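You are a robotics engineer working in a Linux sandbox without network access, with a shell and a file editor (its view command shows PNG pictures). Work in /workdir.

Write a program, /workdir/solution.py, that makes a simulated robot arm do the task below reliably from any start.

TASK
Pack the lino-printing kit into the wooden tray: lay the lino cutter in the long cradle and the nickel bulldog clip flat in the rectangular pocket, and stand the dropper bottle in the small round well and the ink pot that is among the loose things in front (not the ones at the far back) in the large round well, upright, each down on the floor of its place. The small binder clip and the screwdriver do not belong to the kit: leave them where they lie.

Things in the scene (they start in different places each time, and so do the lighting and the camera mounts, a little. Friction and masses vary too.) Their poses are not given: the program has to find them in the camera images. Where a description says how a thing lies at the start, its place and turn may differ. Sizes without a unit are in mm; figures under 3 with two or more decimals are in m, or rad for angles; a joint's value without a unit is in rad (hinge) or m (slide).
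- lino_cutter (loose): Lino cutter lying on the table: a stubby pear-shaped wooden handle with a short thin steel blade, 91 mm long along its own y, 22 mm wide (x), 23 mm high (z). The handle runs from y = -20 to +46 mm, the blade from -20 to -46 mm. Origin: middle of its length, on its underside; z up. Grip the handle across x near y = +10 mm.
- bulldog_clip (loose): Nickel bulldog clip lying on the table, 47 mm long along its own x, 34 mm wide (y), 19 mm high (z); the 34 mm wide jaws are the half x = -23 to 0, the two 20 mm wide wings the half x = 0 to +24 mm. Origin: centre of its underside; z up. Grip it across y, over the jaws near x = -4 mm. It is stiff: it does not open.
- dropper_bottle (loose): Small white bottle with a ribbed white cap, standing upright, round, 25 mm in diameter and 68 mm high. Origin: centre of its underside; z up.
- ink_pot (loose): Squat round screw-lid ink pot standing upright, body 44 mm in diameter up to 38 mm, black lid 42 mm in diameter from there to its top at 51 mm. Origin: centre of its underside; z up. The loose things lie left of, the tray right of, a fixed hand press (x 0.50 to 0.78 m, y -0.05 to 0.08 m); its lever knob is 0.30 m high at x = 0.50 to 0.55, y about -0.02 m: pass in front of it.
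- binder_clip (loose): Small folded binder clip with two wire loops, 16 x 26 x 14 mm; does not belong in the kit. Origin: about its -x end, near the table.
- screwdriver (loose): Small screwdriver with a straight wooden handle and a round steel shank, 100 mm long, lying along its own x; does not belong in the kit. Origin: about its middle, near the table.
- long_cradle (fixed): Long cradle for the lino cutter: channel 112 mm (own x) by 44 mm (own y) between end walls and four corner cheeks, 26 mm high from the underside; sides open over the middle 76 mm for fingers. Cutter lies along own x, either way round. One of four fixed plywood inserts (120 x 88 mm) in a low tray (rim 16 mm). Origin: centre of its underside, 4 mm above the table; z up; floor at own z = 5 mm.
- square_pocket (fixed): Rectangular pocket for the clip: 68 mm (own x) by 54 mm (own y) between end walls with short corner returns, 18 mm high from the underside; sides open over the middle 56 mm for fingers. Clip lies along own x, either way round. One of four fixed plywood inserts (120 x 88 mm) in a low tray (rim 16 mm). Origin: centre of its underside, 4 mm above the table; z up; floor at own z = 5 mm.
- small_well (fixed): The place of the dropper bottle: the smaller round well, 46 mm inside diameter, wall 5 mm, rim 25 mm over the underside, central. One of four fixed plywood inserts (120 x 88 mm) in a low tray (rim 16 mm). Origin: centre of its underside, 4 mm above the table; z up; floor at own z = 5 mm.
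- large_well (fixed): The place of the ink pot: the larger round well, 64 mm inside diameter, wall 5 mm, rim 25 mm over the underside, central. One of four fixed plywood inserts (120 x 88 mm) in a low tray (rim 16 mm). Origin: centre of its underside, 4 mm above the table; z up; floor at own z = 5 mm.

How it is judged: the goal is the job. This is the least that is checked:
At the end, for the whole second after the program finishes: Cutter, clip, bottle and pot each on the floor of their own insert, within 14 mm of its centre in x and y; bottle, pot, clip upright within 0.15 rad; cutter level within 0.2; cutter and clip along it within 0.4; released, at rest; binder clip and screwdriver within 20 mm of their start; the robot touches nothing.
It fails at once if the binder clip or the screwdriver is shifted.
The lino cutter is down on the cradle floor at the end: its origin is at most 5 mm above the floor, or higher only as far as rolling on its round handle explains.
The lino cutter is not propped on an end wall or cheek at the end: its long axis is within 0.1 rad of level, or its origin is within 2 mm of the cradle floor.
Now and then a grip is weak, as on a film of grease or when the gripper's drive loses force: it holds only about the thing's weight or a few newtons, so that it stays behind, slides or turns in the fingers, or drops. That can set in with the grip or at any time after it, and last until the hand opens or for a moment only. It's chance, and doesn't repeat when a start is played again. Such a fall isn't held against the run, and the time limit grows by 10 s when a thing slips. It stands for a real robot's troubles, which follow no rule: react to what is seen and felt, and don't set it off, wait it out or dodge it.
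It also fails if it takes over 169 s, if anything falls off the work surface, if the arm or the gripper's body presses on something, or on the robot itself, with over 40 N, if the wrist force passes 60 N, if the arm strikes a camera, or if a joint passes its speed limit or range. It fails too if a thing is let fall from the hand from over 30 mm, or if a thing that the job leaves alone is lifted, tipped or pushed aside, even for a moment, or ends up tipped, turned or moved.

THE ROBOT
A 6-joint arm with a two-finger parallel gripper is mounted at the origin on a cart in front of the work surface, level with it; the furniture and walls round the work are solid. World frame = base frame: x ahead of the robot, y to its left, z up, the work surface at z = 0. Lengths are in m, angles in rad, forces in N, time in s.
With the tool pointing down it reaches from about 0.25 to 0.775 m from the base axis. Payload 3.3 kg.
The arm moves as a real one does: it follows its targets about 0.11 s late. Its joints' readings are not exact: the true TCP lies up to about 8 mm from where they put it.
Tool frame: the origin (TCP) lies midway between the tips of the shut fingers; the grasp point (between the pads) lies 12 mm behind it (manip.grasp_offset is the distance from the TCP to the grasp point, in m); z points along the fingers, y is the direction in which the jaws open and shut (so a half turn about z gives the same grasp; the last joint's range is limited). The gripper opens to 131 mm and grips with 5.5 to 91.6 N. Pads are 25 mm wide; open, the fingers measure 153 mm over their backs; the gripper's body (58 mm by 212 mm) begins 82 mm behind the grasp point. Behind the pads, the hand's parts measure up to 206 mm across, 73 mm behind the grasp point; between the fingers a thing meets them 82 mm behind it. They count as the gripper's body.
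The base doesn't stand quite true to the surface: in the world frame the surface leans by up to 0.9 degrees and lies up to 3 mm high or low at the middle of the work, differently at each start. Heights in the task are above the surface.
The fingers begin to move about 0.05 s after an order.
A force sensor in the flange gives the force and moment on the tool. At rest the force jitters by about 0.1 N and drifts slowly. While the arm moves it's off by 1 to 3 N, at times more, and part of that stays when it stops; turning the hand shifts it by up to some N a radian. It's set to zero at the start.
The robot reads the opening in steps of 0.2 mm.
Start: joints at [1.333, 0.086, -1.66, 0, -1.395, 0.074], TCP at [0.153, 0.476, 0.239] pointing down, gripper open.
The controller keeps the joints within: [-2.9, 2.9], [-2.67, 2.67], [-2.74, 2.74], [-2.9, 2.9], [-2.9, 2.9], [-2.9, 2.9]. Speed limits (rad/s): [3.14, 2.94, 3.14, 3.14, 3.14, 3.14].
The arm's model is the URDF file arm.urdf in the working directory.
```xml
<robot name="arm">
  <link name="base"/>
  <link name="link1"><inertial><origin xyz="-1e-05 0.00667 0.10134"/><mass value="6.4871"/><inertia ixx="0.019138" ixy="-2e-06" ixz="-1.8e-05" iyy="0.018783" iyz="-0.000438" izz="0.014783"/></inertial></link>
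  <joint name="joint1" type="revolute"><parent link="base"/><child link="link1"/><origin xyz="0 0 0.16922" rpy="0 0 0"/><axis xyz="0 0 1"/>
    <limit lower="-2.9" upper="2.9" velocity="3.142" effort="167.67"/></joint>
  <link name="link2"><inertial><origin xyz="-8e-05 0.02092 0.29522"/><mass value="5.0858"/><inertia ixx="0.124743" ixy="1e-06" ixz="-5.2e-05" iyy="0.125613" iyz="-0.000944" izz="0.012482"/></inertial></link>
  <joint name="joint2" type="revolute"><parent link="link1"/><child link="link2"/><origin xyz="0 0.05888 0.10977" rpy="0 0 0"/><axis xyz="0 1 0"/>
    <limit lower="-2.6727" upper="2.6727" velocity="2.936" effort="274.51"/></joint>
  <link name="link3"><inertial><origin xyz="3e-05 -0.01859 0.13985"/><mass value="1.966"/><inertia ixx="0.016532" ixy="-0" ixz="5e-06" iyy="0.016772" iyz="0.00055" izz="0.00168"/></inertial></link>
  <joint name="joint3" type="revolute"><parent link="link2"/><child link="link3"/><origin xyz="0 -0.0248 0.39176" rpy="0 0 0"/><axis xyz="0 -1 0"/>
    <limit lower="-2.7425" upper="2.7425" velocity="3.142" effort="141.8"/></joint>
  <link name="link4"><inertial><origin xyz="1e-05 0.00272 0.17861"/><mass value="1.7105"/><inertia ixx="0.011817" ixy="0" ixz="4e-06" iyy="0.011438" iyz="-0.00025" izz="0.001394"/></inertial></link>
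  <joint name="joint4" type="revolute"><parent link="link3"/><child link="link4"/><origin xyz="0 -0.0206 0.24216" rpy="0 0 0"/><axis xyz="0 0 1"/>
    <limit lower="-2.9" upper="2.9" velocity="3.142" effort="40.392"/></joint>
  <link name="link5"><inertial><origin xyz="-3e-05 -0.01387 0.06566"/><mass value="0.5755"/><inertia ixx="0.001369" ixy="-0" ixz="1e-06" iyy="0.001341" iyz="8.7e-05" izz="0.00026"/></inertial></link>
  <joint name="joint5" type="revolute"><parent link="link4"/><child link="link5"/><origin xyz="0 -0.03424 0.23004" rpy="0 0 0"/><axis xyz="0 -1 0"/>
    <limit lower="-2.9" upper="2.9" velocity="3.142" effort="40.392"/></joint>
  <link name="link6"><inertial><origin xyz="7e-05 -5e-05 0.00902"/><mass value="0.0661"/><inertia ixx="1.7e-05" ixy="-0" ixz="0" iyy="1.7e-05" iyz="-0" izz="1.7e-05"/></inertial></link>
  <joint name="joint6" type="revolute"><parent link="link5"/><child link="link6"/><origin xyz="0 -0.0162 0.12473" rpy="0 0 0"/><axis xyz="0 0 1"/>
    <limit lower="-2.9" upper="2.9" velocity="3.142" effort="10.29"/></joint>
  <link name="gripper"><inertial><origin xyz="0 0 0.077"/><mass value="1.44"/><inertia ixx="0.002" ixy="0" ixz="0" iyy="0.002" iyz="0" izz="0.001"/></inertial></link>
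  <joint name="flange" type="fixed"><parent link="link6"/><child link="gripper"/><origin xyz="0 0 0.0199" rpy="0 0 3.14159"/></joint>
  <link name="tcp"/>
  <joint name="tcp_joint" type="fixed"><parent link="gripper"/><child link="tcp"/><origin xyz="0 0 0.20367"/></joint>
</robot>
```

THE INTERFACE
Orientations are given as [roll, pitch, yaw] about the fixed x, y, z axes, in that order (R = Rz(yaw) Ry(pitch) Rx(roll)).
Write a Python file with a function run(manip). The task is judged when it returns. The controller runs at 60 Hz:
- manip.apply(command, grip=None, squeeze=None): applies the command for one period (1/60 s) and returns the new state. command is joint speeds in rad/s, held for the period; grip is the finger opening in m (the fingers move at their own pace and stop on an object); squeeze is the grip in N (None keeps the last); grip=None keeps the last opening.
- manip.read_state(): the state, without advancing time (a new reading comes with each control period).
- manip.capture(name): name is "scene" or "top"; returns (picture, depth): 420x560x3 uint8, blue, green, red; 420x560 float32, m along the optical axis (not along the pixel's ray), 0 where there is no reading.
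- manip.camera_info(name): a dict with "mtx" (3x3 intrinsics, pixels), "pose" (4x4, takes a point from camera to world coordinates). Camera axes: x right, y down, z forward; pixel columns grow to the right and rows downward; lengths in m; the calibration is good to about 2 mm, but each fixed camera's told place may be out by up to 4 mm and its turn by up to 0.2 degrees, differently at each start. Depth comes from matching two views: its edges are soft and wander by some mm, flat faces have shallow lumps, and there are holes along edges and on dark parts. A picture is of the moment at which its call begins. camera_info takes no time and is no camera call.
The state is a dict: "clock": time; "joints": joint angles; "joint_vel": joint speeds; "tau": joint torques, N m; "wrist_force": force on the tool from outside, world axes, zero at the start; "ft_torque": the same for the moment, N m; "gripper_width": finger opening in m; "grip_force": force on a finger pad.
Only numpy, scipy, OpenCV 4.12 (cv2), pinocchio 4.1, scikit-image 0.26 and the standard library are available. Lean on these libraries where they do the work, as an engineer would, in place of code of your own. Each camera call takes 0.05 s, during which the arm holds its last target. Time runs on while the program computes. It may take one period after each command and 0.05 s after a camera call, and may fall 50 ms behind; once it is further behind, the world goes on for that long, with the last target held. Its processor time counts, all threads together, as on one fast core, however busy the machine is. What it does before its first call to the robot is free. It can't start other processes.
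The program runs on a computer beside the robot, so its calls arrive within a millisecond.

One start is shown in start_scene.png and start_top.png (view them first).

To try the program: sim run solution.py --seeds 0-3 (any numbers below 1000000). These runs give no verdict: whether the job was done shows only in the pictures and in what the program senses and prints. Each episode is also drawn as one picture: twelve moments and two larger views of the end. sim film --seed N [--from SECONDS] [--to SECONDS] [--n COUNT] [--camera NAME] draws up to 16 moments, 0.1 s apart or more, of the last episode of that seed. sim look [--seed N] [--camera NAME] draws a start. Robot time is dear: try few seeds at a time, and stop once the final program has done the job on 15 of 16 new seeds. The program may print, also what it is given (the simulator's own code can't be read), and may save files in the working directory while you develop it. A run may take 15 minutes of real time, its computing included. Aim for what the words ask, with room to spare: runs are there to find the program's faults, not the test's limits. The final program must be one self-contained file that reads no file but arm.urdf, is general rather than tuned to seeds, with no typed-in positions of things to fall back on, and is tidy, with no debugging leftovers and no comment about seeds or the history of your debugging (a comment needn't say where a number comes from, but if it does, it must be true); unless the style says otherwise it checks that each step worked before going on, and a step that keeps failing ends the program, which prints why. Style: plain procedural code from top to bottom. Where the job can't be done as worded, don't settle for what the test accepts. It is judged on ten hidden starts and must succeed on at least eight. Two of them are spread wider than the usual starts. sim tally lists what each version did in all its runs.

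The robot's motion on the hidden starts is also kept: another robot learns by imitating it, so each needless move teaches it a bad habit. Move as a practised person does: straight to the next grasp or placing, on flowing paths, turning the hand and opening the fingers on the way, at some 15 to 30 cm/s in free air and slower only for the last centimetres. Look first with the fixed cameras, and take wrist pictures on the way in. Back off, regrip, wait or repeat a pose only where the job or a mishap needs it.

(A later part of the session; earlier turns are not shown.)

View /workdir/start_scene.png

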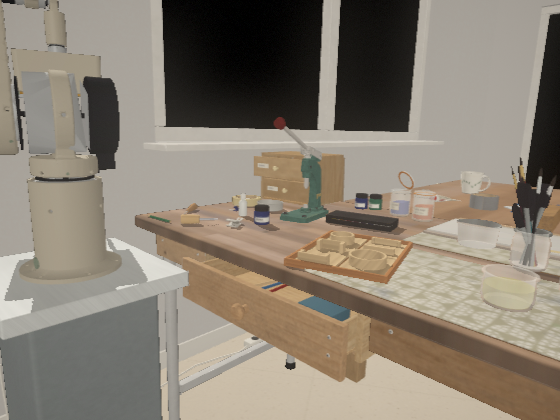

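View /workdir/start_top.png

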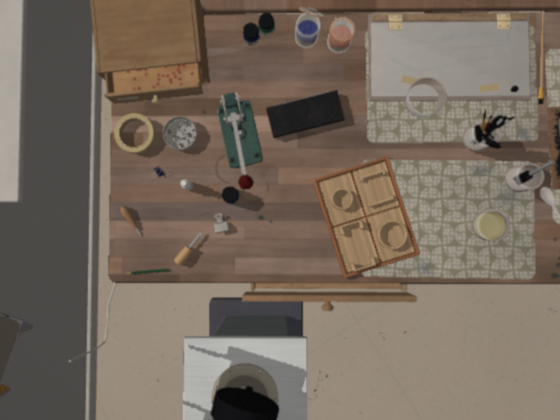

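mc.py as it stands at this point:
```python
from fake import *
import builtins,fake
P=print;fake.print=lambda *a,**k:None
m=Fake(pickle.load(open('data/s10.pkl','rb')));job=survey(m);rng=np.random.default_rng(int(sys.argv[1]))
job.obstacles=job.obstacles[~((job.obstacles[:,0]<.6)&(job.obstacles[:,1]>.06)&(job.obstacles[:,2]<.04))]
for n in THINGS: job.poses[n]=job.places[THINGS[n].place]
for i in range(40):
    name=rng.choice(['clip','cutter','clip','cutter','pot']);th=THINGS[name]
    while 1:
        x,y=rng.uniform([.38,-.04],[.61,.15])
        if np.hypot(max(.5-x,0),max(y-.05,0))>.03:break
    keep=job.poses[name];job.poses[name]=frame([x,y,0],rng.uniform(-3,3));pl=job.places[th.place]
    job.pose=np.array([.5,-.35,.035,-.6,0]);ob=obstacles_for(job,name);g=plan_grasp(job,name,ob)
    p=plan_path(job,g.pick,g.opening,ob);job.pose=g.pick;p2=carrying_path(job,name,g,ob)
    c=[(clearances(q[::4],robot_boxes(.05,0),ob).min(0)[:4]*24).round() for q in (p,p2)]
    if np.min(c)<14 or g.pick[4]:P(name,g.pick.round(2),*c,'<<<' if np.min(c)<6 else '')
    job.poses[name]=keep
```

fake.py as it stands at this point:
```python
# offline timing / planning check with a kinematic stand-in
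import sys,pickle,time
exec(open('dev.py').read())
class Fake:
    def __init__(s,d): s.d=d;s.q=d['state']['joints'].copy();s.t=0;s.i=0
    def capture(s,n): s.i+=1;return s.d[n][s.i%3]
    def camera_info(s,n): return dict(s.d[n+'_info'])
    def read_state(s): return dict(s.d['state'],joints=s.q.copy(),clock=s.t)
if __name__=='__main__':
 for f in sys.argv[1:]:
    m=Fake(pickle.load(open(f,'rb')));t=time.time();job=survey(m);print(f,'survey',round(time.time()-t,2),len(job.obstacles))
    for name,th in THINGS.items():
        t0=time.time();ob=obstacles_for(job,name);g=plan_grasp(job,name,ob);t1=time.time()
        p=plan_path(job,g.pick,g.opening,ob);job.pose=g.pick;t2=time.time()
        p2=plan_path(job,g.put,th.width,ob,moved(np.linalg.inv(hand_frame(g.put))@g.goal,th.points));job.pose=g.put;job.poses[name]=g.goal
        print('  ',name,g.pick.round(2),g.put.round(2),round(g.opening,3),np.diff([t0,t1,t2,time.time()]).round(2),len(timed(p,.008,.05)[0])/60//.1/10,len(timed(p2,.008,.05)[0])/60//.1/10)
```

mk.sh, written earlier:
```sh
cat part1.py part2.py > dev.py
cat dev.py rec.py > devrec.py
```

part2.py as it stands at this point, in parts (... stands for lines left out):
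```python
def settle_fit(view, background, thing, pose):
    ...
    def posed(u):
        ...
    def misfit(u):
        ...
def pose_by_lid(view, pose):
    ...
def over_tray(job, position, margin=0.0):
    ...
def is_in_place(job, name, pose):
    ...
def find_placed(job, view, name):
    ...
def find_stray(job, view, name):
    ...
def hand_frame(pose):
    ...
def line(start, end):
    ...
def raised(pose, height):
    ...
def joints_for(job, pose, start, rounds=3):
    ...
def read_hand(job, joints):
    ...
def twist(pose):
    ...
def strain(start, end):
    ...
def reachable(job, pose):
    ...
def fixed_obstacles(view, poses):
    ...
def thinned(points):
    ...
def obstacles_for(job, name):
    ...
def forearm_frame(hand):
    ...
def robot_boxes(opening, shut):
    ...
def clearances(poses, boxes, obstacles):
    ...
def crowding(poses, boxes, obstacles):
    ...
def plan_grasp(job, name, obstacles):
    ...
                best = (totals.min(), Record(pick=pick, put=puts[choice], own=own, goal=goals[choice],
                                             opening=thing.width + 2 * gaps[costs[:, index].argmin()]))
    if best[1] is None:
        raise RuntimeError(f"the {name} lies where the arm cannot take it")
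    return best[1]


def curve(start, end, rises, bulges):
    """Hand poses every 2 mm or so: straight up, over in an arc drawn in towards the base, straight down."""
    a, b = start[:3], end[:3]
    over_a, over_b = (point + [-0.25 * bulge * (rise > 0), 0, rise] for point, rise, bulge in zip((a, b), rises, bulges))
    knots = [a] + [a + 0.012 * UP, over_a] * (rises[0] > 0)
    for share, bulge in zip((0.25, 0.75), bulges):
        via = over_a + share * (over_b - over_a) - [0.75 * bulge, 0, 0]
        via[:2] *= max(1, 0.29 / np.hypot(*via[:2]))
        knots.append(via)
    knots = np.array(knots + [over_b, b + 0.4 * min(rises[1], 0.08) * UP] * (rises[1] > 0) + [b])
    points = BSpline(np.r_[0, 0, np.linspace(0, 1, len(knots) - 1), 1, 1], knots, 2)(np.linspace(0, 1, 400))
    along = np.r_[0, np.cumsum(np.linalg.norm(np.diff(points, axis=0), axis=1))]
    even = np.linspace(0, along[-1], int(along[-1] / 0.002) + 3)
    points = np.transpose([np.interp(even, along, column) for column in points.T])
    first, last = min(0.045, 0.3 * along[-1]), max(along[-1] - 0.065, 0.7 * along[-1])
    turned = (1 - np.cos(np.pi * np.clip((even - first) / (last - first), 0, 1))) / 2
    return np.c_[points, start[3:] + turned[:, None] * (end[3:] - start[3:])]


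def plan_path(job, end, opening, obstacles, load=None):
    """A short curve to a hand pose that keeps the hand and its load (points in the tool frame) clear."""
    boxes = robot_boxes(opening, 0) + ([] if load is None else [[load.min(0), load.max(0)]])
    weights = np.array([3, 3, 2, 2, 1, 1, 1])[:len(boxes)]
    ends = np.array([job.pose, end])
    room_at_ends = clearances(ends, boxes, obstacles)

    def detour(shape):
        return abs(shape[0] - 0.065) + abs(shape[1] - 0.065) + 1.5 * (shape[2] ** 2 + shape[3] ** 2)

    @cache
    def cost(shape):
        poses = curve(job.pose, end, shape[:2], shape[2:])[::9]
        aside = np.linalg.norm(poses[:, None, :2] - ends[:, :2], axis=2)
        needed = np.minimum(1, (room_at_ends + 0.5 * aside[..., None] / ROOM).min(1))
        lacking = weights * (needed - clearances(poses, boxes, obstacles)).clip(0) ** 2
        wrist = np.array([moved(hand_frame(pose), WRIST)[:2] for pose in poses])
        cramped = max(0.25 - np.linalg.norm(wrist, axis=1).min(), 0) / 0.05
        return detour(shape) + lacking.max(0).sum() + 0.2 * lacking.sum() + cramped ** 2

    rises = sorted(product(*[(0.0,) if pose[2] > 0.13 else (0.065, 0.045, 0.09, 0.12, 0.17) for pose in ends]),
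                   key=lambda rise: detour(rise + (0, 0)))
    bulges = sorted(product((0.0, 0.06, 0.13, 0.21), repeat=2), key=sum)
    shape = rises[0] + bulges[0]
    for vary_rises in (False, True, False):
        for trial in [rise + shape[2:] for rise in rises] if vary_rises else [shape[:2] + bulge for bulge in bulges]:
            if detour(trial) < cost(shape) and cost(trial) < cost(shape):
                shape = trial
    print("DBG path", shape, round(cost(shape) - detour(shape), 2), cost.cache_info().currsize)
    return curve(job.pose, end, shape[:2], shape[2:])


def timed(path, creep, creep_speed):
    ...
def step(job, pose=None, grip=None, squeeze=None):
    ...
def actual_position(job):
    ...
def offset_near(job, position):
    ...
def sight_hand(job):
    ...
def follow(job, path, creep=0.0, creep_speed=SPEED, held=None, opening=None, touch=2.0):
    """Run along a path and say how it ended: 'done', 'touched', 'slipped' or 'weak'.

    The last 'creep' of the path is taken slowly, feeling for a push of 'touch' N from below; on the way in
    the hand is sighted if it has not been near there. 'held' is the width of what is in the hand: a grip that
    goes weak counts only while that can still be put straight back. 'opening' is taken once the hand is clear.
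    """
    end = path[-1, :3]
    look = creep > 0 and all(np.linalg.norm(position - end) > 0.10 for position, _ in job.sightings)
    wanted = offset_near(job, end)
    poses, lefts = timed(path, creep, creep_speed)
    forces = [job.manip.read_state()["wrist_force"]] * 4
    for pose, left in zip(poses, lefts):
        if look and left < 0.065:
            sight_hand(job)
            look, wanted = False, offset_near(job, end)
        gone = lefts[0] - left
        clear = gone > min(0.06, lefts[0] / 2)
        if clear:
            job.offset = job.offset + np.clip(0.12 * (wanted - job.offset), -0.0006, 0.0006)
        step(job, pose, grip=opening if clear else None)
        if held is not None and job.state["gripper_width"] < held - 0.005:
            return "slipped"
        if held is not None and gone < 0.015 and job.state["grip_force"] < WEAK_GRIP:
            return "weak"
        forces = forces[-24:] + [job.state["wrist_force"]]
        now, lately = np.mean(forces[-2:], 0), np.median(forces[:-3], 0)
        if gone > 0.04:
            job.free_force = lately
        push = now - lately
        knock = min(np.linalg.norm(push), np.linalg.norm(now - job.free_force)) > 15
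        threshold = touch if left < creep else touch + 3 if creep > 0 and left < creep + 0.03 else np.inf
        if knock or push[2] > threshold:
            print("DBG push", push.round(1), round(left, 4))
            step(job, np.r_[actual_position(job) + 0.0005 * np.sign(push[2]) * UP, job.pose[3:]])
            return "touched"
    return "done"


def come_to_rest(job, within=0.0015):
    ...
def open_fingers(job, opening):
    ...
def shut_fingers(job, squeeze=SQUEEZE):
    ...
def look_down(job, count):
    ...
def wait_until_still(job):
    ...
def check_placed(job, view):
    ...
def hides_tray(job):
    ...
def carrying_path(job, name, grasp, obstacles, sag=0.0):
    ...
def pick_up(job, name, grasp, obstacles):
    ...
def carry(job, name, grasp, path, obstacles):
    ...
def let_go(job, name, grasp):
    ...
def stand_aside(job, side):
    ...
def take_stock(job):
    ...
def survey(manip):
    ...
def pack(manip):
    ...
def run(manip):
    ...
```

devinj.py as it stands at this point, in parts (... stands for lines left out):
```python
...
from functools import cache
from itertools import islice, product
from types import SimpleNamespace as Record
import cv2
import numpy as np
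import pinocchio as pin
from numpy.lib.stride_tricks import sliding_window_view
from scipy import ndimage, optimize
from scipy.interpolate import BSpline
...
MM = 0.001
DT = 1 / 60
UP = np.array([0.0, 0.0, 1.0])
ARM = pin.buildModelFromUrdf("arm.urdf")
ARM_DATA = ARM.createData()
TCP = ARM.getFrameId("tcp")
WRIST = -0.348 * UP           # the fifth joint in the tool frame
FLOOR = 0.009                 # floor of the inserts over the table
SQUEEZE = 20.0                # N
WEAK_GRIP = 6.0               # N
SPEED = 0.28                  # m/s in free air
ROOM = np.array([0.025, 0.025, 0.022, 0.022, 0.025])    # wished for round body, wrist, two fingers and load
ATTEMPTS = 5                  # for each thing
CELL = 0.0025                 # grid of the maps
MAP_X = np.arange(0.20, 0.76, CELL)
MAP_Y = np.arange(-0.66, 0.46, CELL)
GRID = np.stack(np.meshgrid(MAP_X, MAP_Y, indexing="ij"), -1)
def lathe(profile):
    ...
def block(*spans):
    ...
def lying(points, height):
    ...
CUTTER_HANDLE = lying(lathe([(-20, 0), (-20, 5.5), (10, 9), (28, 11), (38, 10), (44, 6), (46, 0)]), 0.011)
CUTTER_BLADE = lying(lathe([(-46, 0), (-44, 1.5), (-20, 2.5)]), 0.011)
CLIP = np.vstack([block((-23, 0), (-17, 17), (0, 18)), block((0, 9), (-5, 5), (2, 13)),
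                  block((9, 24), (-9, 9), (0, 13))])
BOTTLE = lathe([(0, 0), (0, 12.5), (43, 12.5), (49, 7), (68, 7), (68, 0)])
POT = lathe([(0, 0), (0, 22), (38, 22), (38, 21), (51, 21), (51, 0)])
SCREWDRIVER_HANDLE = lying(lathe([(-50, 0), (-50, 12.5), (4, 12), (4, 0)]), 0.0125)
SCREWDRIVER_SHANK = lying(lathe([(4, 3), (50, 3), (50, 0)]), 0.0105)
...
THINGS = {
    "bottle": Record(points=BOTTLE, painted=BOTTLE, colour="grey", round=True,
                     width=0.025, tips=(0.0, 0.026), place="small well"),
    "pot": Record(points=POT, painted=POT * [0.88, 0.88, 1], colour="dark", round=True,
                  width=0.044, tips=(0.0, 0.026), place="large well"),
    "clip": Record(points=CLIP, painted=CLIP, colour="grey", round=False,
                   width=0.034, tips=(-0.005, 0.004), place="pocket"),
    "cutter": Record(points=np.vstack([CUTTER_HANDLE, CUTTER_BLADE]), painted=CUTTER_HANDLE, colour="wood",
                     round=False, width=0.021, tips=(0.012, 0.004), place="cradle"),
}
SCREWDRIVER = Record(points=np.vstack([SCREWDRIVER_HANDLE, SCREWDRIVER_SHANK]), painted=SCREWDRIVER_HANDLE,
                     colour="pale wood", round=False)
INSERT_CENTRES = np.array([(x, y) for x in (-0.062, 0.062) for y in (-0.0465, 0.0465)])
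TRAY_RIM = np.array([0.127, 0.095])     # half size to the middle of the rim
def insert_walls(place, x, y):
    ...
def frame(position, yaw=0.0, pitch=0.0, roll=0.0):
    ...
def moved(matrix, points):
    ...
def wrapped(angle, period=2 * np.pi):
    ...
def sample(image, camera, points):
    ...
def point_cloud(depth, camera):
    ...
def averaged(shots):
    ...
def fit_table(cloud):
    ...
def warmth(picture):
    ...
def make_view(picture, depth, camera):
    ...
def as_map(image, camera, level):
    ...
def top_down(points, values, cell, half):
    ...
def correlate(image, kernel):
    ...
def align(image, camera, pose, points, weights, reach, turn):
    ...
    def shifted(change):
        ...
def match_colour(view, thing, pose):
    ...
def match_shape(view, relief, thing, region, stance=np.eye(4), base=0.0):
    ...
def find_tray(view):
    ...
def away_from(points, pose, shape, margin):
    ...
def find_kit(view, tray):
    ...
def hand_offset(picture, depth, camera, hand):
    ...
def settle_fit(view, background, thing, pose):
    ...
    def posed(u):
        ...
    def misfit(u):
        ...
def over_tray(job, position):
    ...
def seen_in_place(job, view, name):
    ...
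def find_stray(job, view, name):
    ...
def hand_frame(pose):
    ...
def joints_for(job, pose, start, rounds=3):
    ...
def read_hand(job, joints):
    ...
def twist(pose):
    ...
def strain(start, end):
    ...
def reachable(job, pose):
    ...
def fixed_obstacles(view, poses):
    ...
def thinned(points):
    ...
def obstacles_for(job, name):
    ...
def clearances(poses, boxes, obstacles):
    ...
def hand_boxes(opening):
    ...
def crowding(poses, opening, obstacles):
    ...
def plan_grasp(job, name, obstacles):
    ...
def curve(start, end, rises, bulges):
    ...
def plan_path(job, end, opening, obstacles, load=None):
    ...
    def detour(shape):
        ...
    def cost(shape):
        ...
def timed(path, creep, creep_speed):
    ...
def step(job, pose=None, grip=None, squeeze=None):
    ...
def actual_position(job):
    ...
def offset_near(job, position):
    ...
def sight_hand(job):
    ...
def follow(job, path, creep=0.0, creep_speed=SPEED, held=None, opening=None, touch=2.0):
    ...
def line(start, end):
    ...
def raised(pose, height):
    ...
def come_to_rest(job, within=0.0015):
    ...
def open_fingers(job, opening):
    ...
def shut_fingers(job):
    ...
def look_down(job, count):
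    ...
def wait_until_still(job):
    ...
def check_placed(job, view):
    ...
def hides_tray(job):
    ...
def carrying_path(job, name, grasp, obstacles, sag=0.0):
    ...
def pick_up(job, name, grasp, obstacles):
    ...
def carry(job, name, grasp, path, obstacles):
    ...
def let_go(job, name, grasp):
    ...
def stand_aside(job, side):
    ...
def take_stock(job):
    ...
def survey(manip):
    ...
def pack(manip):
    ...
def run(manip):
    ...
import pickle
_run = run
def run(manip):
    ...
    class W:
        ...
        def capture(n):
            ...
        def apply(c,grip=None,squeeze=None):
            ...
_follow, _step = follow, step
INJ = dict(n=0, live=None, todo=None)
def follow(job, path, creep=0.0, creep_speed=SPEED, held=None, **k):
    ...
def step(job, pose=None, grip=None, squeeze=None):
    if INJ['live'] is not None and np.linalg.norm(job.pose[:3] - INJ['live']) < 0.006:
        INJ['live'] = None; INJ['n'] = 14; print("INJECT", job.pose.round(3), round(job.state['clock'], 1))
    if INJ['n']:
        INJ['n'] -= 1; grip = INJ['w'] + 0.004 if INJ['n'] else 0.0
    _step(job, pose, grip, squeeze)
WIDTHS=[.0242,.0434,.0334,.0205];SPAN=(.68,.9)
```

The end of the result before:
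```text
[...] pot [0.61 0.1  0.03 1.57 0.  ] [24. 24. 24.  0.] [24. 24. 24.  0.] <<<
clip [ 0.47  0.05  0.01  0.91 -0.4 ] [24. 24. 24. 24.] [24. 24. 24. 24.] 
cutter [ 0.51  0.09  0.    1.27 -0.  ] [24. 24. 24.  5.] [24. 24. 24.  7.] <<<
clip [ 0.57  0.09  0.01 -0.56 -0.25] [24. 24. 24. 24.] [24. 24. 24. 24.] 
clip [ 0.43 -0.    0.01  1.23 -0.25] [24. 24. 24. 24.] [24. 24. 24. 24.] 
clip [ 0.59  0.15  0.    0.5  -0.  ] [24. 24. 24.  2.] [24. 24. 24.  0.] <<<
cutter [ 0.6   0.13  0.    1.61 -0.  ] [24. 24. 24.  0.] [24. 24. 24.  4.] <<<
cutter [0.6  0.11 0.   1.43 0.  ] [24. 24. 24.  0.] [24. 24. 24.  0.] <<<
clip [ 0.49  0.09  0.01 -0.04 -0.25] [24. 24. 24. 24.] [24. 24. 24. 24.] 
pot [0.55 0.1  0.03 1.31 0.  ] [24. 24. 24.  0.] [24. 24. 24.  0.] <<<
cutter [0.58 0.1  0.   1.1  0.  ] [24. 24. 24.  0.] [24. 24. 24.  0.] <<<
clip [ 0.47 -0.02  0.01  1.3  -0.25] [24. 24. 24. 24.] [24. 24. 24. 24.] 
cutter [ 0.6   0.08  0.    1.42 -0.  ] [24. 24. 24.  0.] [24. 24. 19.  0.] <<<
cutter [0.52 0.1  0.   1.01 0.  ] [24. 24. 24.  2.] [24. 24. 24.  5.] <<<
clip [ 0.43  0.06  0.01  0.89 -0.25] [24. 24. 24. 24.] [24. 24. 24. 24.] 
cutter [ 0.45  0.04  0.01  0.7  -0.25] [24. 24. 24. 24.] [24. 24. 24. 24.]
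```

```bash
cd /workdir; python - <<'E'
s=open('part2.py').read()
def rep(a,b,new):
    global s
    i=s.index(a);j=s.index(b,i);s=s[:i]+new+s[j:]
def sub(a,b):
    global s
    assert a in s,a
    s=s.replace(a,b)
rep("def curve","    points = BSpline",'''def curve(start, end, rises, bulges):
    """Hand poses every 2 mm or so: straight up, over in an arc, straight down.

    A bulge draws its half of the arc in towards the base and out to the side, round the press.
    """
    halves = []
    for near, far, rise, bulge in zip((start[:3], end[:3]), (end[:3], start[:3]), rises, bulges):
        over = near + [-0.25 * bulge, np.sign(near[1] - far[1]) * 0.4 * bulge ** 2, rise] if rise else near
        via = over + 0.25 * (1 - bulge / 0.25) * (far - near) - [0.65 * bulge, 0, 0]
        via[2] = 0.75 * over[2] + 0.25 * (far[2] + sum(rises) - rise)
        via[:2] *= max(1, 0.30 / np.hypot(*via[:2]))
        halves.append([near, near + 0.3 * min(rise, 0.08) * UP, over, via] if rise else [near, via])
    knots = np.array(halves[0] + halves[1][::-1])
''')
sub("first, last = min(0.045, 0.3 * along[-1]), max(along[-1] - 0.065, 0.7 * along[-1])","first = min(0.045 + 2 * bulges[0] ** 2, 0.3 * along[-1])\n    last = max(along[-1] - 0.065 - 2 * bulges[1] ** 2, 0.65 * along[-1])")
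sub("(0.0, 0.06, 0.13, 0.21), repeat=2), key=sum)","(0.0, 0.06, 0.12, 0.19, 0.28), repeat=2), key=np.linalg.norm)")
open('part2.py','w').write(s)
E
sh mk.sh; export OMP_NUM_THREADS=1; for i in 1 2 3; do python mc.py $i > mc$i.txt & done; wait; cat mc?.txt; python fake.py data/s{0,10}.pkl
```

```text
cutter [ 0.47  0.03  0.01  1.15 -0.4 ] [24. 24. 24. 23.] [24. 24. 24. 21.] 
cutter [ 0.43  0.03  0.01  0.78 -0.25] [24. 24. 24. 24.] [24. 24. 24. 24.] 
clip [ 0.54  0.09  0.01 -0.41 -0.25] [24. 24. 24. 24.] [24. 24. 24. 24.] 
cutter [ 0.46 -0.03  0.01  1.36 -0.25] [24. 24. 24. 24.] [24. 24. 24. 24.] 
clip [ 0.59  0.09  0.01  0.   -0.4 ] [24. 24. 24. 19.] [24. 24. 24. 19.] 
clip [ 0.47  0.05  0.01  0.91 -0.4 ] [24. 24. 24. 24.] [24. 24. 24. 24.] 
clip [ 0.57  0.09  0.01 -0.56 -0.25] [24. 24. 24. 22.] [24. 24. 24. 24.] 
clip [ 0.43 -0.    0.01  1.23 -0.25] [24. 24. 24. 24.] [24. 24. 24. 24.] 
clip [ 0.49  0.09  0.01 -0.04 -0.25] [24. 24. 24. 24.] [24. 24. 24. 24.] 
cutter [0.58 0.1  0.   1.1  0.  ] [24. 24. 24.  7.] [24. 24. 24.  7.] 
clip [ 0.47 -0.02  0.01  1.3  -0.25] [24. 24. 24. 24.] [24. 24. 24. 24.] 
cutter [ 0.6   0.08  0.    1.42 -0.  ] [24. 24. 24.  6.] [24. 24. 24.  6.] 
clip [ 0.43  0.06  0.01  0.89 -0.25] [24. 24. 24. 24.] [24. 24. 24. 24.] 
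cutter [ 0.45  0.04  0.01  0.7  -0.25] [24. 24. 24. 24.] [24. 24. 24. 24.] 
data/s0.pkl survey 1.05 4468
DBG path (0.0, 0.065, 0.0, 0.0) 0.0 1
DBG path (0.065, 0.065, 0.06, 0.12) 0.0 7
   bottle [0.46 0.33 0.03 0.52 0.  ] [ 0.51 -0.45  0.03 -0.86  0.  ] 0.051 [0.04 0.01 0.1 ] 2.2 4.1
DBG path (0.065, 0.065, 0.06, 0.19) 0.03 19
DBG path (0.065, 0.065, 0.12, 0.19) 0.0 14
   pot [0.55 0.21 0.03 0.26 0.  ] [ 0.54 -0.37  0.03 -0.86  0.  ] 0.07 [0.04 0.24 0.19] 4.0 3.8
DBG path (0.065, 0.065, 0.12, 0.12) 0.01 9
DBG path (0.065, 0.065, 0.0, 0.06) 0.0 2
   clip [ 0.46  0.21  0.   -0.57 -0.  ] [ 0.4  -0.42  0.01 -0.34  0.  ] 0.06 [0.1  0.11 0.03] 3.6 3.5
DBG path (0.065, 0.065, 0.0, 0.0) 0.0 1
DBG path (0.065, 0.065, 0.0, 0.0) 0.0 1
   cutter [0.34 0.28 0.   1.25 0.  ] [ 0.44 -0.33  0.01 -0.34  0.  ] 0.047 [0.04 0.02 0.02] 3.7 3.4
data/s10.pkl survey 0.92 4648
DBG path (0.0, 0.065, 0.0, 0.0) 0.0 1
DBG path (0.065, 0.065, 0.12, 0.0) 0.0 6
   bottle [0.52 0.19 0.03 0.26 0.  ] [ 0.39 -0.44  0.03 -1.03  0.  ] 0.051 [0.04 0.01 0.08] 2.6 3.6
DBG path (0.065, 0.065, 0.0, 0.0) 0.0 1
DBG path (0.065, 0.065, 0.0, 0.06) 0.0 2
   pot [0.39 0.19 0.03 0.26 0.  ] [ 0.51 -0.47  0.03 -1.03  0.  ] 0.07 [0.04 0.01 0.03] 3.5 3.6
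DBG path (0.065, 0.045, 0.0, 0.19) 0.0 35
DBG path (0.045, 0.09, 0.19, 0.0) 0.02 47
   clip [ 0.55  0.11  0.01  0.47 -0.55] [ 0.53 -0.38  0.02 -0.25 -0.55] 0.06 [0.08 0.4  0.6 ] 3.8 3.4
DBG path (0.065, 0.065, 0.19, 0.19) 0.0 16
DBG path (0.065, 0.065, 0.19, 0.12) 0.0 15
   cutter [0.57 0.23 0.   1.5  0.  ] [ 0.42 -0.35  0.01 -0.25  0.  ] 0.047 [0.09 0.19 0.17] 4.2 3.8
```

```bash
cd /workdir; python - <<'E'
s=open('part2.py').read()
def sub(a,b):
    global s
    assert a in s,a
    s=s.replace(a,b)
sub("def curve(start, end, rises, bulges):","def curve(start, end, stems, rises, bulges):")
sub("straight up, over in an arc, straight down.","straight up a stem, over in an arc, straight down a stem.")
sub("""    halves = []
    for near, far, rise, bulge in zip((start[:3], end[:3]), (end[:3], start[:3]), rises, bulges):
""","""    halves = []
    rises = [stem + rise if stem else 0 for stem, rise in zip(stems, rises)]
    for near, far, stem, rise, bulge in zip((start[:3], end[:3]), (end[:3], start[:3]), stems, rises, bulges):
""")
sub("[near, near + 0.3 * min(rise, 0.08) * UP, over, via]","[near, near + 0.5 * stem * UP, near + 1.3 * stem * UP, over, via]")
sub("abs(shape[0] - 0.065) + abs(shape[1] - 0.065)","abs(shape[0] - 0.04) + abs(shape[1] - 0.04)")
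sub("[(0.0,) if pose[2] > 0.13 else (0.065, 0.045, 0.09, 0.12, 0.17) for pose in ends]","[(0.04, 0.015, 0.065, 0.10, 0.15) if stem else (0.04,) for stem in stems]")
s=s.replace("curve(job.pose, end, shape[:2]","curve(job.pose, end, stems, shape[:2]")
sub("    room_at_ends =","    # No stem in free air, and a longer one where empty fingers pass down the sides of a tall thing.\n    stems = [0 if z > 0.13 else 0.04 if load is None and z > 0.022 else 0.027 for z in ends[:, 2]]\n    room_at_ends =")
sub("look and left < 0.065","look and left < 0.08")
open('part2.py','w').write(s)
E
sh mk.sh; export OMP_NUM_THREADS=1; for i in 1 2 3; do python mc.py $i > mc$i.txt & done; wait; cat mc?.txt | grep '<<'; python fake.py data/s10.pkl
(cat devrec.py inj.py; echo "WIDTHS=[.0242,.0434,.0334,.0205];SPAN=(.68,.9)") > devinj.py; sim run devinj.py --seeds 14-17 > out.txt; grep -v -E "DBG (sight|path|grip|push)|printed" out.txt
```

```text
data/s10.pkl survey 1.05 4648
DBG path (0.04, 0.04, 0.0, 0.0) 0.0 1
DBG path (0.04, 0.04, 0.12, 0.0) 0.0 6
   bottle [0.52 0.19 0.03 0.26 0.  ] [ 0.39 -0.44  0.03 -1.03  0.  ] 0.051 [0.04 0.01 0.09] 2.7 3.7
DBG path (0.04, 0.04, 0.0, 0.0) 0.0 1
DBG path (0.04, 0.04, 0.0, 0.06) 0.0 2
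   pot [0.39 0.19 0.03 0.26 0.  ] [ 0.51 -0.47  0.03 -1.03  0.  ] 0.07 [0.04 0.02 0.03] 3.8 3.8
DBG path (0.015, 0.015, 0.06, 0.12) 0.45 73
DBG path (0.015, 0.065, 0.19, 0.0) 0.42 73
   clip [ 0.55  0.11  0.01  0.47 -0.55] [ 0.53 -0.38  0.02 -0.25 -0.55] 0.06 [0.08 0.96 0.97] 3.8 3.6
DBG path (0.04, 0.04, 0.19, 0.19) 0.0 16
DBG path (0.04, 0.04, 0.19, 0.12) 0.0 15
   cutter [0.57 0.23 0.   1.5  0.  ] [ 0.42 -0.35  0.01 -0.25  0.  ] 0.047 [0.09 0.2  0.19] 4.4 3.9
seed 14: ran (53.42 s, 1.92 s of it while the program computed)
  peaks (forces smoothed over 0.04 s; joint_speed as a share of its limit): {'wrist_N': 53.08, 'joint_speed': 0.49}
    DBG plan bottle t=0.5 [0.426 0.097 0.026 0.262 0.   ] [ 0.51  -0.344  0.035 -0.794  0.   ] 0.051000000000000004
    INJECT [ 0.496 -0.342  0.094 -0.794  0.   ] 6.2
    DBG carry bottle t=6.5 touched aside=6.8 above=42.4 w=25.4 f=35.9
    DBG stray bottle [0.08, 0.65]
    DBG settle -0.08
    DBG found bottle (array([ 0.513, -0.346,  0.009]), array([0., 0., 1.]), array([-0.49,  0.87,  0.  ]))
    DBG check bottle off [ 2.8 -2.6  0. ] askew 0.00 tilt 0.00
    DBG plan pot t=10.2 [0.489 0.3   0.026 0.524 0.   ] [ 0.533 -0.434  0.035 -0.794  0.   ] 0.06999999999999999
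    INJECT [ 0.449 -0.373  0.101 -0.772  0.   ] 16.1
    DBG carry pot t=16.5 slipped aside=26.8 above=59.3 w=36.3 f=0.0
    the pot slipped out of the hand
    DBG stray pot [0.06, 0.28]
    DBG settle -0.02
    DBG found pot (array([ 0.465, -0.414,  0.029]), array([ 0.28, -0.96, -0.01]), array([-0.  ,  0.01, -1.  ]))
    DBG check pot off [-60.5  36.9  19.8] askew 0.00 tilt 1.58
    DBG plan pot t=20.8 [ 0.475 -0.449  0.022 -1.291  0.527] [ 0.527 -0.438  0.046 -2.626 -1.05 ] 0.06999999999999999
    the fingers shut to 52 mm, which is not the pot's width
    DBG stray pot [0.06, 0.27]
    DBG settle -0.02
    DBG found pot (array([ 0.466, -0.414,  0.028]), array([ 0.25, -0.97,  0.06]), array([ 0.01, -0.05, -1.  ]))
    DBG check pot off [-59.8  36.7  19.1] askew 0.00 tilt 1.51
    DBG plan pot t=28.8 [ 0.475 -0.449  0.023 -1.318  0.464] [ 0.527 -0.438  0.045 -2.626 -1.05 ] 0.06999999999999999
    the fingers shut to 57 mm, which is not the pot's width
    DBG stray pot [0.05, 0.26]
    DBG settle -0.02
    DBG found pot (array([ 0.466, -0.413,  0.027]), array([ 0.25, -0.97,  0.06]), array([ 0.02, -0.06, -1.  ]))
    DBG check pot off [-59.8  37.1  18.1] askew 0.00 tilt 1.51
    DBG plan pot t=36.5 [ 0.475 -0.449  0.022 -1.32   0.459] [ 0.527 -0.438  0.045 -2.626 -1.05 ] 0.06999999999999999
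    the fingers shut to 58 mm, which is not the pot's width
    DBG stray pot [0.06, 0.26]
    DBG settle -0.02
    DBG found pot (array([ 0.466, -0.414,  0.028]), array([ 0.25, -0.97,  0.05]), array([ 0.01, -0.05, -1.  ]))
    DBG check pot off [-60.1  36.8  18.9] askew 0.00 tilt 1.52
    DBG plan pot t=44.1 [ 0.475 -0.449  0.023 -1.315  0.474] [ 0.527 -0.438  0.046 -2.626 -1.05 ] 0.06999999999999999
    the fingers shut to 61 mm, which is not the pot's width
    DBG stray pot [0.06, 0.27]
    DBG settle -0.02
    DBG found pot (array([ 0.466, -0.413,  0.029]), array([ 0.26, -0.97, -0.04]), array([-0.01,  0.04, -1.  ]))
    DBG check pot off [-59.8  37.1  20.2] askew 0.00 tilt 1.61
    stopped: the pot is not in its place after 5 attempts
    TAG data/r38625
seed 15: ran (64.19 s, 0.82 s of it while the program computed)
  peaks (forces smoothed over 0.04 s; joint_speed as a share of its limit): {'wrist_N': 42.1, 'joint_speed': 0.57}
    DBG plan bottle t=0.5 [0.381 0.259 0.026 0.262 0.   ] [ 0.42  -0.355  0.035 -1.104  0.   ] 0.051000000000000004
    INJECT [ 0.415 -0.272  0.101 -1.056  0.   ] 5.8
    DBG carry bottle t=6.1 slipped aside=11.5 above=60.8 w=17.1 f=0.0
    the bottle slipped out of the hand
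    DBG stray bottle [0.03, 0.42]
    DBG found bottle (array([ 0.464, -0.178,  0.012]), array([ 0.94, -0.34,  0.  ]), array([ 0., -0., -1.]))
    DBG check bottle off [-13.6 181.6   3.5] askew 0.00 tilt 1.57
    DBG plan bottle t=9.7 [ 0.497 -0.19   0.012 -0.349  0.771] [ 0.42  -0.354  0.044  1.252 -0.8  ] 0.051000000000000004
    DBG carry bottle t=17.2 touched aside=0.4 above=6.1 w=23.2 f=20.2
    DBG stray bottle [0.06, 0.66]
    DBG settle -0.05
    DBG found bottle (array([ 0.421, -0.361,  0.009]), array([0., 0., 1.]), array([-0.26,  0.96,  0.  ]))
    DBG check bottle off [ 2.9 -5.3  0. ] askew 0.00 tilt 0.00
    DBG plan pot t=21.4 [ 0.449  0.236  0.026  2.356 -0.   ] [ 0.509 -0.482  0.035  1.252  0.   ] 0.06999999999999999
    INJECT [ 0.355 -0.403  0.1    1.302  0.   ] 27.0
    DBG carry pot t=27.3 slipped aside=113.5 above=65.8 w=36.5 f=0.0
    the pot slipped out of the hand
    DBG stray pot [0.15, 0.34]
    DBG settle 0.04
    DBG found pot (array([ 0.376, -0.436,  0.027]), array([ 0.67, -0.71,  0.21]), array([-0.15,  0.16,  0.98]))
    DBG check pot off [-140.4    1.6   18.2] askew 0.00 tilt 1.36
    DBG plan pot t=31.4 [ 0.4   -0.463  0.028 -0.817  0.306] [ 0.505 -0.487  0.044 -2.151 -1.05 ] 0.06999999999999999
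    DBG carry pot t=39.9 touched aside=0.4 above=3.1 w=43.2 f=20.0
    DBG plan clip t=40.1 [ 0.473  0.155  0.004 -0.773 -0.   ] [ 0.396 -0.445  0.013 -0.319  0.   ] 0.06
    DBG misfit 0.03 DBG check pot off [4.3 3.4 0. ] askew 0.00 tilt 0.00
    INJECT [ 0.38  -0.433  0.075 -0.319  0.   ] 48.0
    DBG carry clip t=48.3 slipped aside=0.5 above=29.9 w=26.4 f=0.0
    the clip slipped out of the hand
    DBG stray clip [0.07]
    DBG settle 0.37
    DBG found clip (array([ 0.39 , -0.448,  0.009]), array([0., 0., 1.]), array([-0.98,  0.18,  0.  ]))
    DBG check clip off [ 1.1 -5.3  0. ] askew 0.14 tilt 0.00
    DBG plan cutter t=51.5 [ 0.471  0.068  0.004 -0.668 -0.   ] [ 0.526 -0.39   0.013 -0.319  0.   ] 0.047
    INJECT [ 0.501 -0.371  0.078 -0.319  0.   ] 56.2
    DBG carry cutter t=56.6 slipped aside=1.6 above=35.1 w=13.4 f=0.0
    the cutter slipped out of the hand
    DBG stray cutter [0.08]
    DBG settle 0.02
    DBG found cutter (array([ 0.541, -0.42 ,  0.009]), array([0., 0., 1.]), array([-0.99, -0.11,  0.  ]))
    DBG check cutter off [ 11.5 -23.9   0. ] askew 0.43 tilt 0.00
    DBG plan cutter t=60.3 [ 0.529 -0.421  0.013  0.114 -0.   ] [ 0.526 -0.39   0.013 -0.319  0.   ] 0.047
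    the fingers were stopped on their way to the cutter
    stopped: the hand met something on its way aside
    TAG data/r39432
seed 16: ran (14.67 s, 0.62 s of it while the program computed)
  peaks (forces smoothed over 0.04 s; joint_speed as a share of its limit): {'wrist_N': 36.46, 'joint_speed': 0.28}
    DBG plan bottle t=0.6 [ 0.518  0.087  0.026 -0.524  0.   ] [ 0.527 -0.408  0.035 -1.415  0.   ] 0.051000000000000004
    INJECT [ 0.437 -0.353  0.1   -1.387  0.   ] 6.8
    DBG carry bottle t=7.2 slipped aside=30.5 above=60.9 w=7.2 f=0.0
    the bottle slipped out of the hand
    DBG stray bottle [0.03, 0.4]
    DBG settle -0.08
    DBG found bottle (array([ 0.406, -0.382,  0.02 ]), array([-0.69,  0.72, -0.04]), array([ 0.03, -0.03, -1.  ]))
    DBG check bottle off [-122.9   13.2   11.1] askew 0.00 tilt 1.62
    DBG plan bottle t=11.2 [ 0.38  -0.354  0.013 -0.805 -0.316] [ 0.529 -0.402  0.047 -1.939  1.3  ] 0.051000000000000004
    the fingers were stopped on their way to the bottle
    stopped: the hand met something on its way aside
    TAG data/r39760
seed 17: ran (76.8 s, 1.28 s of it while the program computed)
  peaks (forces smoothed over 0.04 s; joint_speed as a share of its limit): {'wrist_N': 17.44, 'joint_speed': 0.58}
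    DBG plan bottle t=0.6 [0.579 0.177 0.026 0.262 0.   ] [ 0.561 -0.384  0.035 -0.616  0.   ] 0.051000000000000004
    INJECT [ 0.433 -0.205  0.099 -0.442  0.   ] 6.9
    DBG carry bottle t=7.3 slipped aside=130.6 above=64.9 w=17.1 f=0.0
    the bottle slipped out of the hand
    DBG stray bottle [0.03, 0.42]
    DBG found bottle (array([ 0.461, -0.154,  0.012]), array([ 0.98, -0.17,  0.  ]), array([ 0., -0., -1.]))
    DBG check bottle off [-121.2  219.5    3.5] askew 0.00 tilt 1.57
    DBG plan bottle t=11.0 [ 0.495 -0.16   0.012 -0.175  0.771] [ 0.561 -0.385  0.044 -2.187 -0.8  ] 0.051000000000000004
    DBG carry bottle t=19.5 done aside=0.0 above=-3.0 w=23.0 f=20.0
    DBG plan pot t=19.7 [ 0.419  0.019  0.026 -1.047  0.   ] [ 0.438 -0.373  0.035 -1.663  0.   ] 0.06999999999999999
    DBG misfit 0.07 DBG check bottle off [-0.9 -4.6  0. ] askew 0.00 tilt 0.00
    INJECT [ 0.436 -0.336  0.101 -1.655  0.   ] 26.0
    DBG carry pot t=26.4 slipped aside=0.0 above=42.8 w=36.3 f=0.0
    the pot slipped out of the hand
    DBG stray pot [0.14, 0.31]
    DBG settle 0.03
    DBG found pot (array([ 0.436, -0.36 ,  0.03 ]), array([ 0.04, -0.97,  0.25]), array([ 0.01, -0.25, -0.97]))
    DBG check pot off [-2.9 12.8 21.1] askew 0.00 tilt 1.32
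    DBG plan pot t=30.4 [ 0.438 -0.395  0.033 -1.525  0.268] [ 0.443 -0.369  0.044  0.693 -1.05 ] 0.06999999999999999
    DBG carry pot t=33.6 weak aside=27.2 above=-9.8 w=43.7 f=5.7
    the grip on the pot is weak: taking hold again
    DBG carry pot t=38.6 touched aside=0.2 above=6.6 w=43.3 f=20.1
    DBG stray pot [0.02, 0.13]
    DBG settle -0.02
    DBG found pot (array([ 0.434, -0.372,  0.009]), array([0., 0., 1.]), array([0.45, 0.89, 0.  ]))
    DBG check pot off [-3.7  0.7  0. ] askew 0.00 tilt 0.00
    DBG plan clip t=43.3 [0.554 0.1   0.007 2.528 0.25 ] [ 0.575 -0.292  0.016 -0.092  0.25 ] 0.06
    INJECT [ 0.394 -0.207  0.08   0.3    0.25 ] 49.0
    DBG carry clip t=49.4 slipped aside=129.5 above=65.5 w=26.4 f=0.0
    the clip slipped out of the hand
    DBG stray clip [0.08]
    DBG found clip (array([ 0.377, -0.176,  0.   ]), array([0., 0., 1.]), array([-0.95, -0.31,  0.  ]))
    DBG check clip off [-203.    97.6   -9. ] askew 0.41 tilt 0.00
    DBG plan clip t=53.0 [ 0.382 -0.174  0.004  0.318 -0.   ] [ 0.575 -0.292  0.013 -0.092  0.   ] 0.048
    DBG carry clip t=57.8 touched aside=0.8 above=0.8 w=33.4 f=20.0
    DBG plan cutter t=57.9 [ 0.356  0.283  0.004  2.117 -0.   ] [ 0.435 -0.279  0.013 -0.092  0.   ] 0.047
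    DBG misfit 0.07 DBG check clip off [-1.3 -1.9  0. ] askew 0.01 tilt 0.00
    INJECT [ 0.384 -0.204  0.078 -0.005  0.   ] 64.7
    DBG carry cutter t=65.0 slipped aside=19.7 above=61.6 w=13.6 f=0.0
    the cutter slipped out of the hand
    DBG stray cutter [0.18]
    DBG found cutter (array([ 0.359, -0.223,  0.   ]), array([0., 0., 1.]), array([-0.88, -0.47,  0.  ]))
    DBG check cutter off [-92.8  48.5  -9. ] askew 0.58 tilt 0.00
    DBG plan cutter t=68.4 [ 0.348 -0.229  0.004  0.486 -0.   ] [ 0.435 -0.279  0.013 -0.092  0.   ] 0.035
    DBG carry cutter t=73.2 touched aside=0.8 above=0.3 w=20.2 f=19.7
    DBG misfit 0.13 DBG check cutter off [-1.2 -1.1  0. ] askew -0.00 tilt 0.00
    the kit is packed
    TAG data/r41287
seed 14 drawn, picture: /workdir/pics/film_40_14.png
seed 15 drawn, picture: /workdir/pics/film_40_15.png
seed 16 drawn, picture: /workdir/pics/film_40_16.png
seed 17 drawn, picture: /workdir/pics/film_40_17.png
4 run
```

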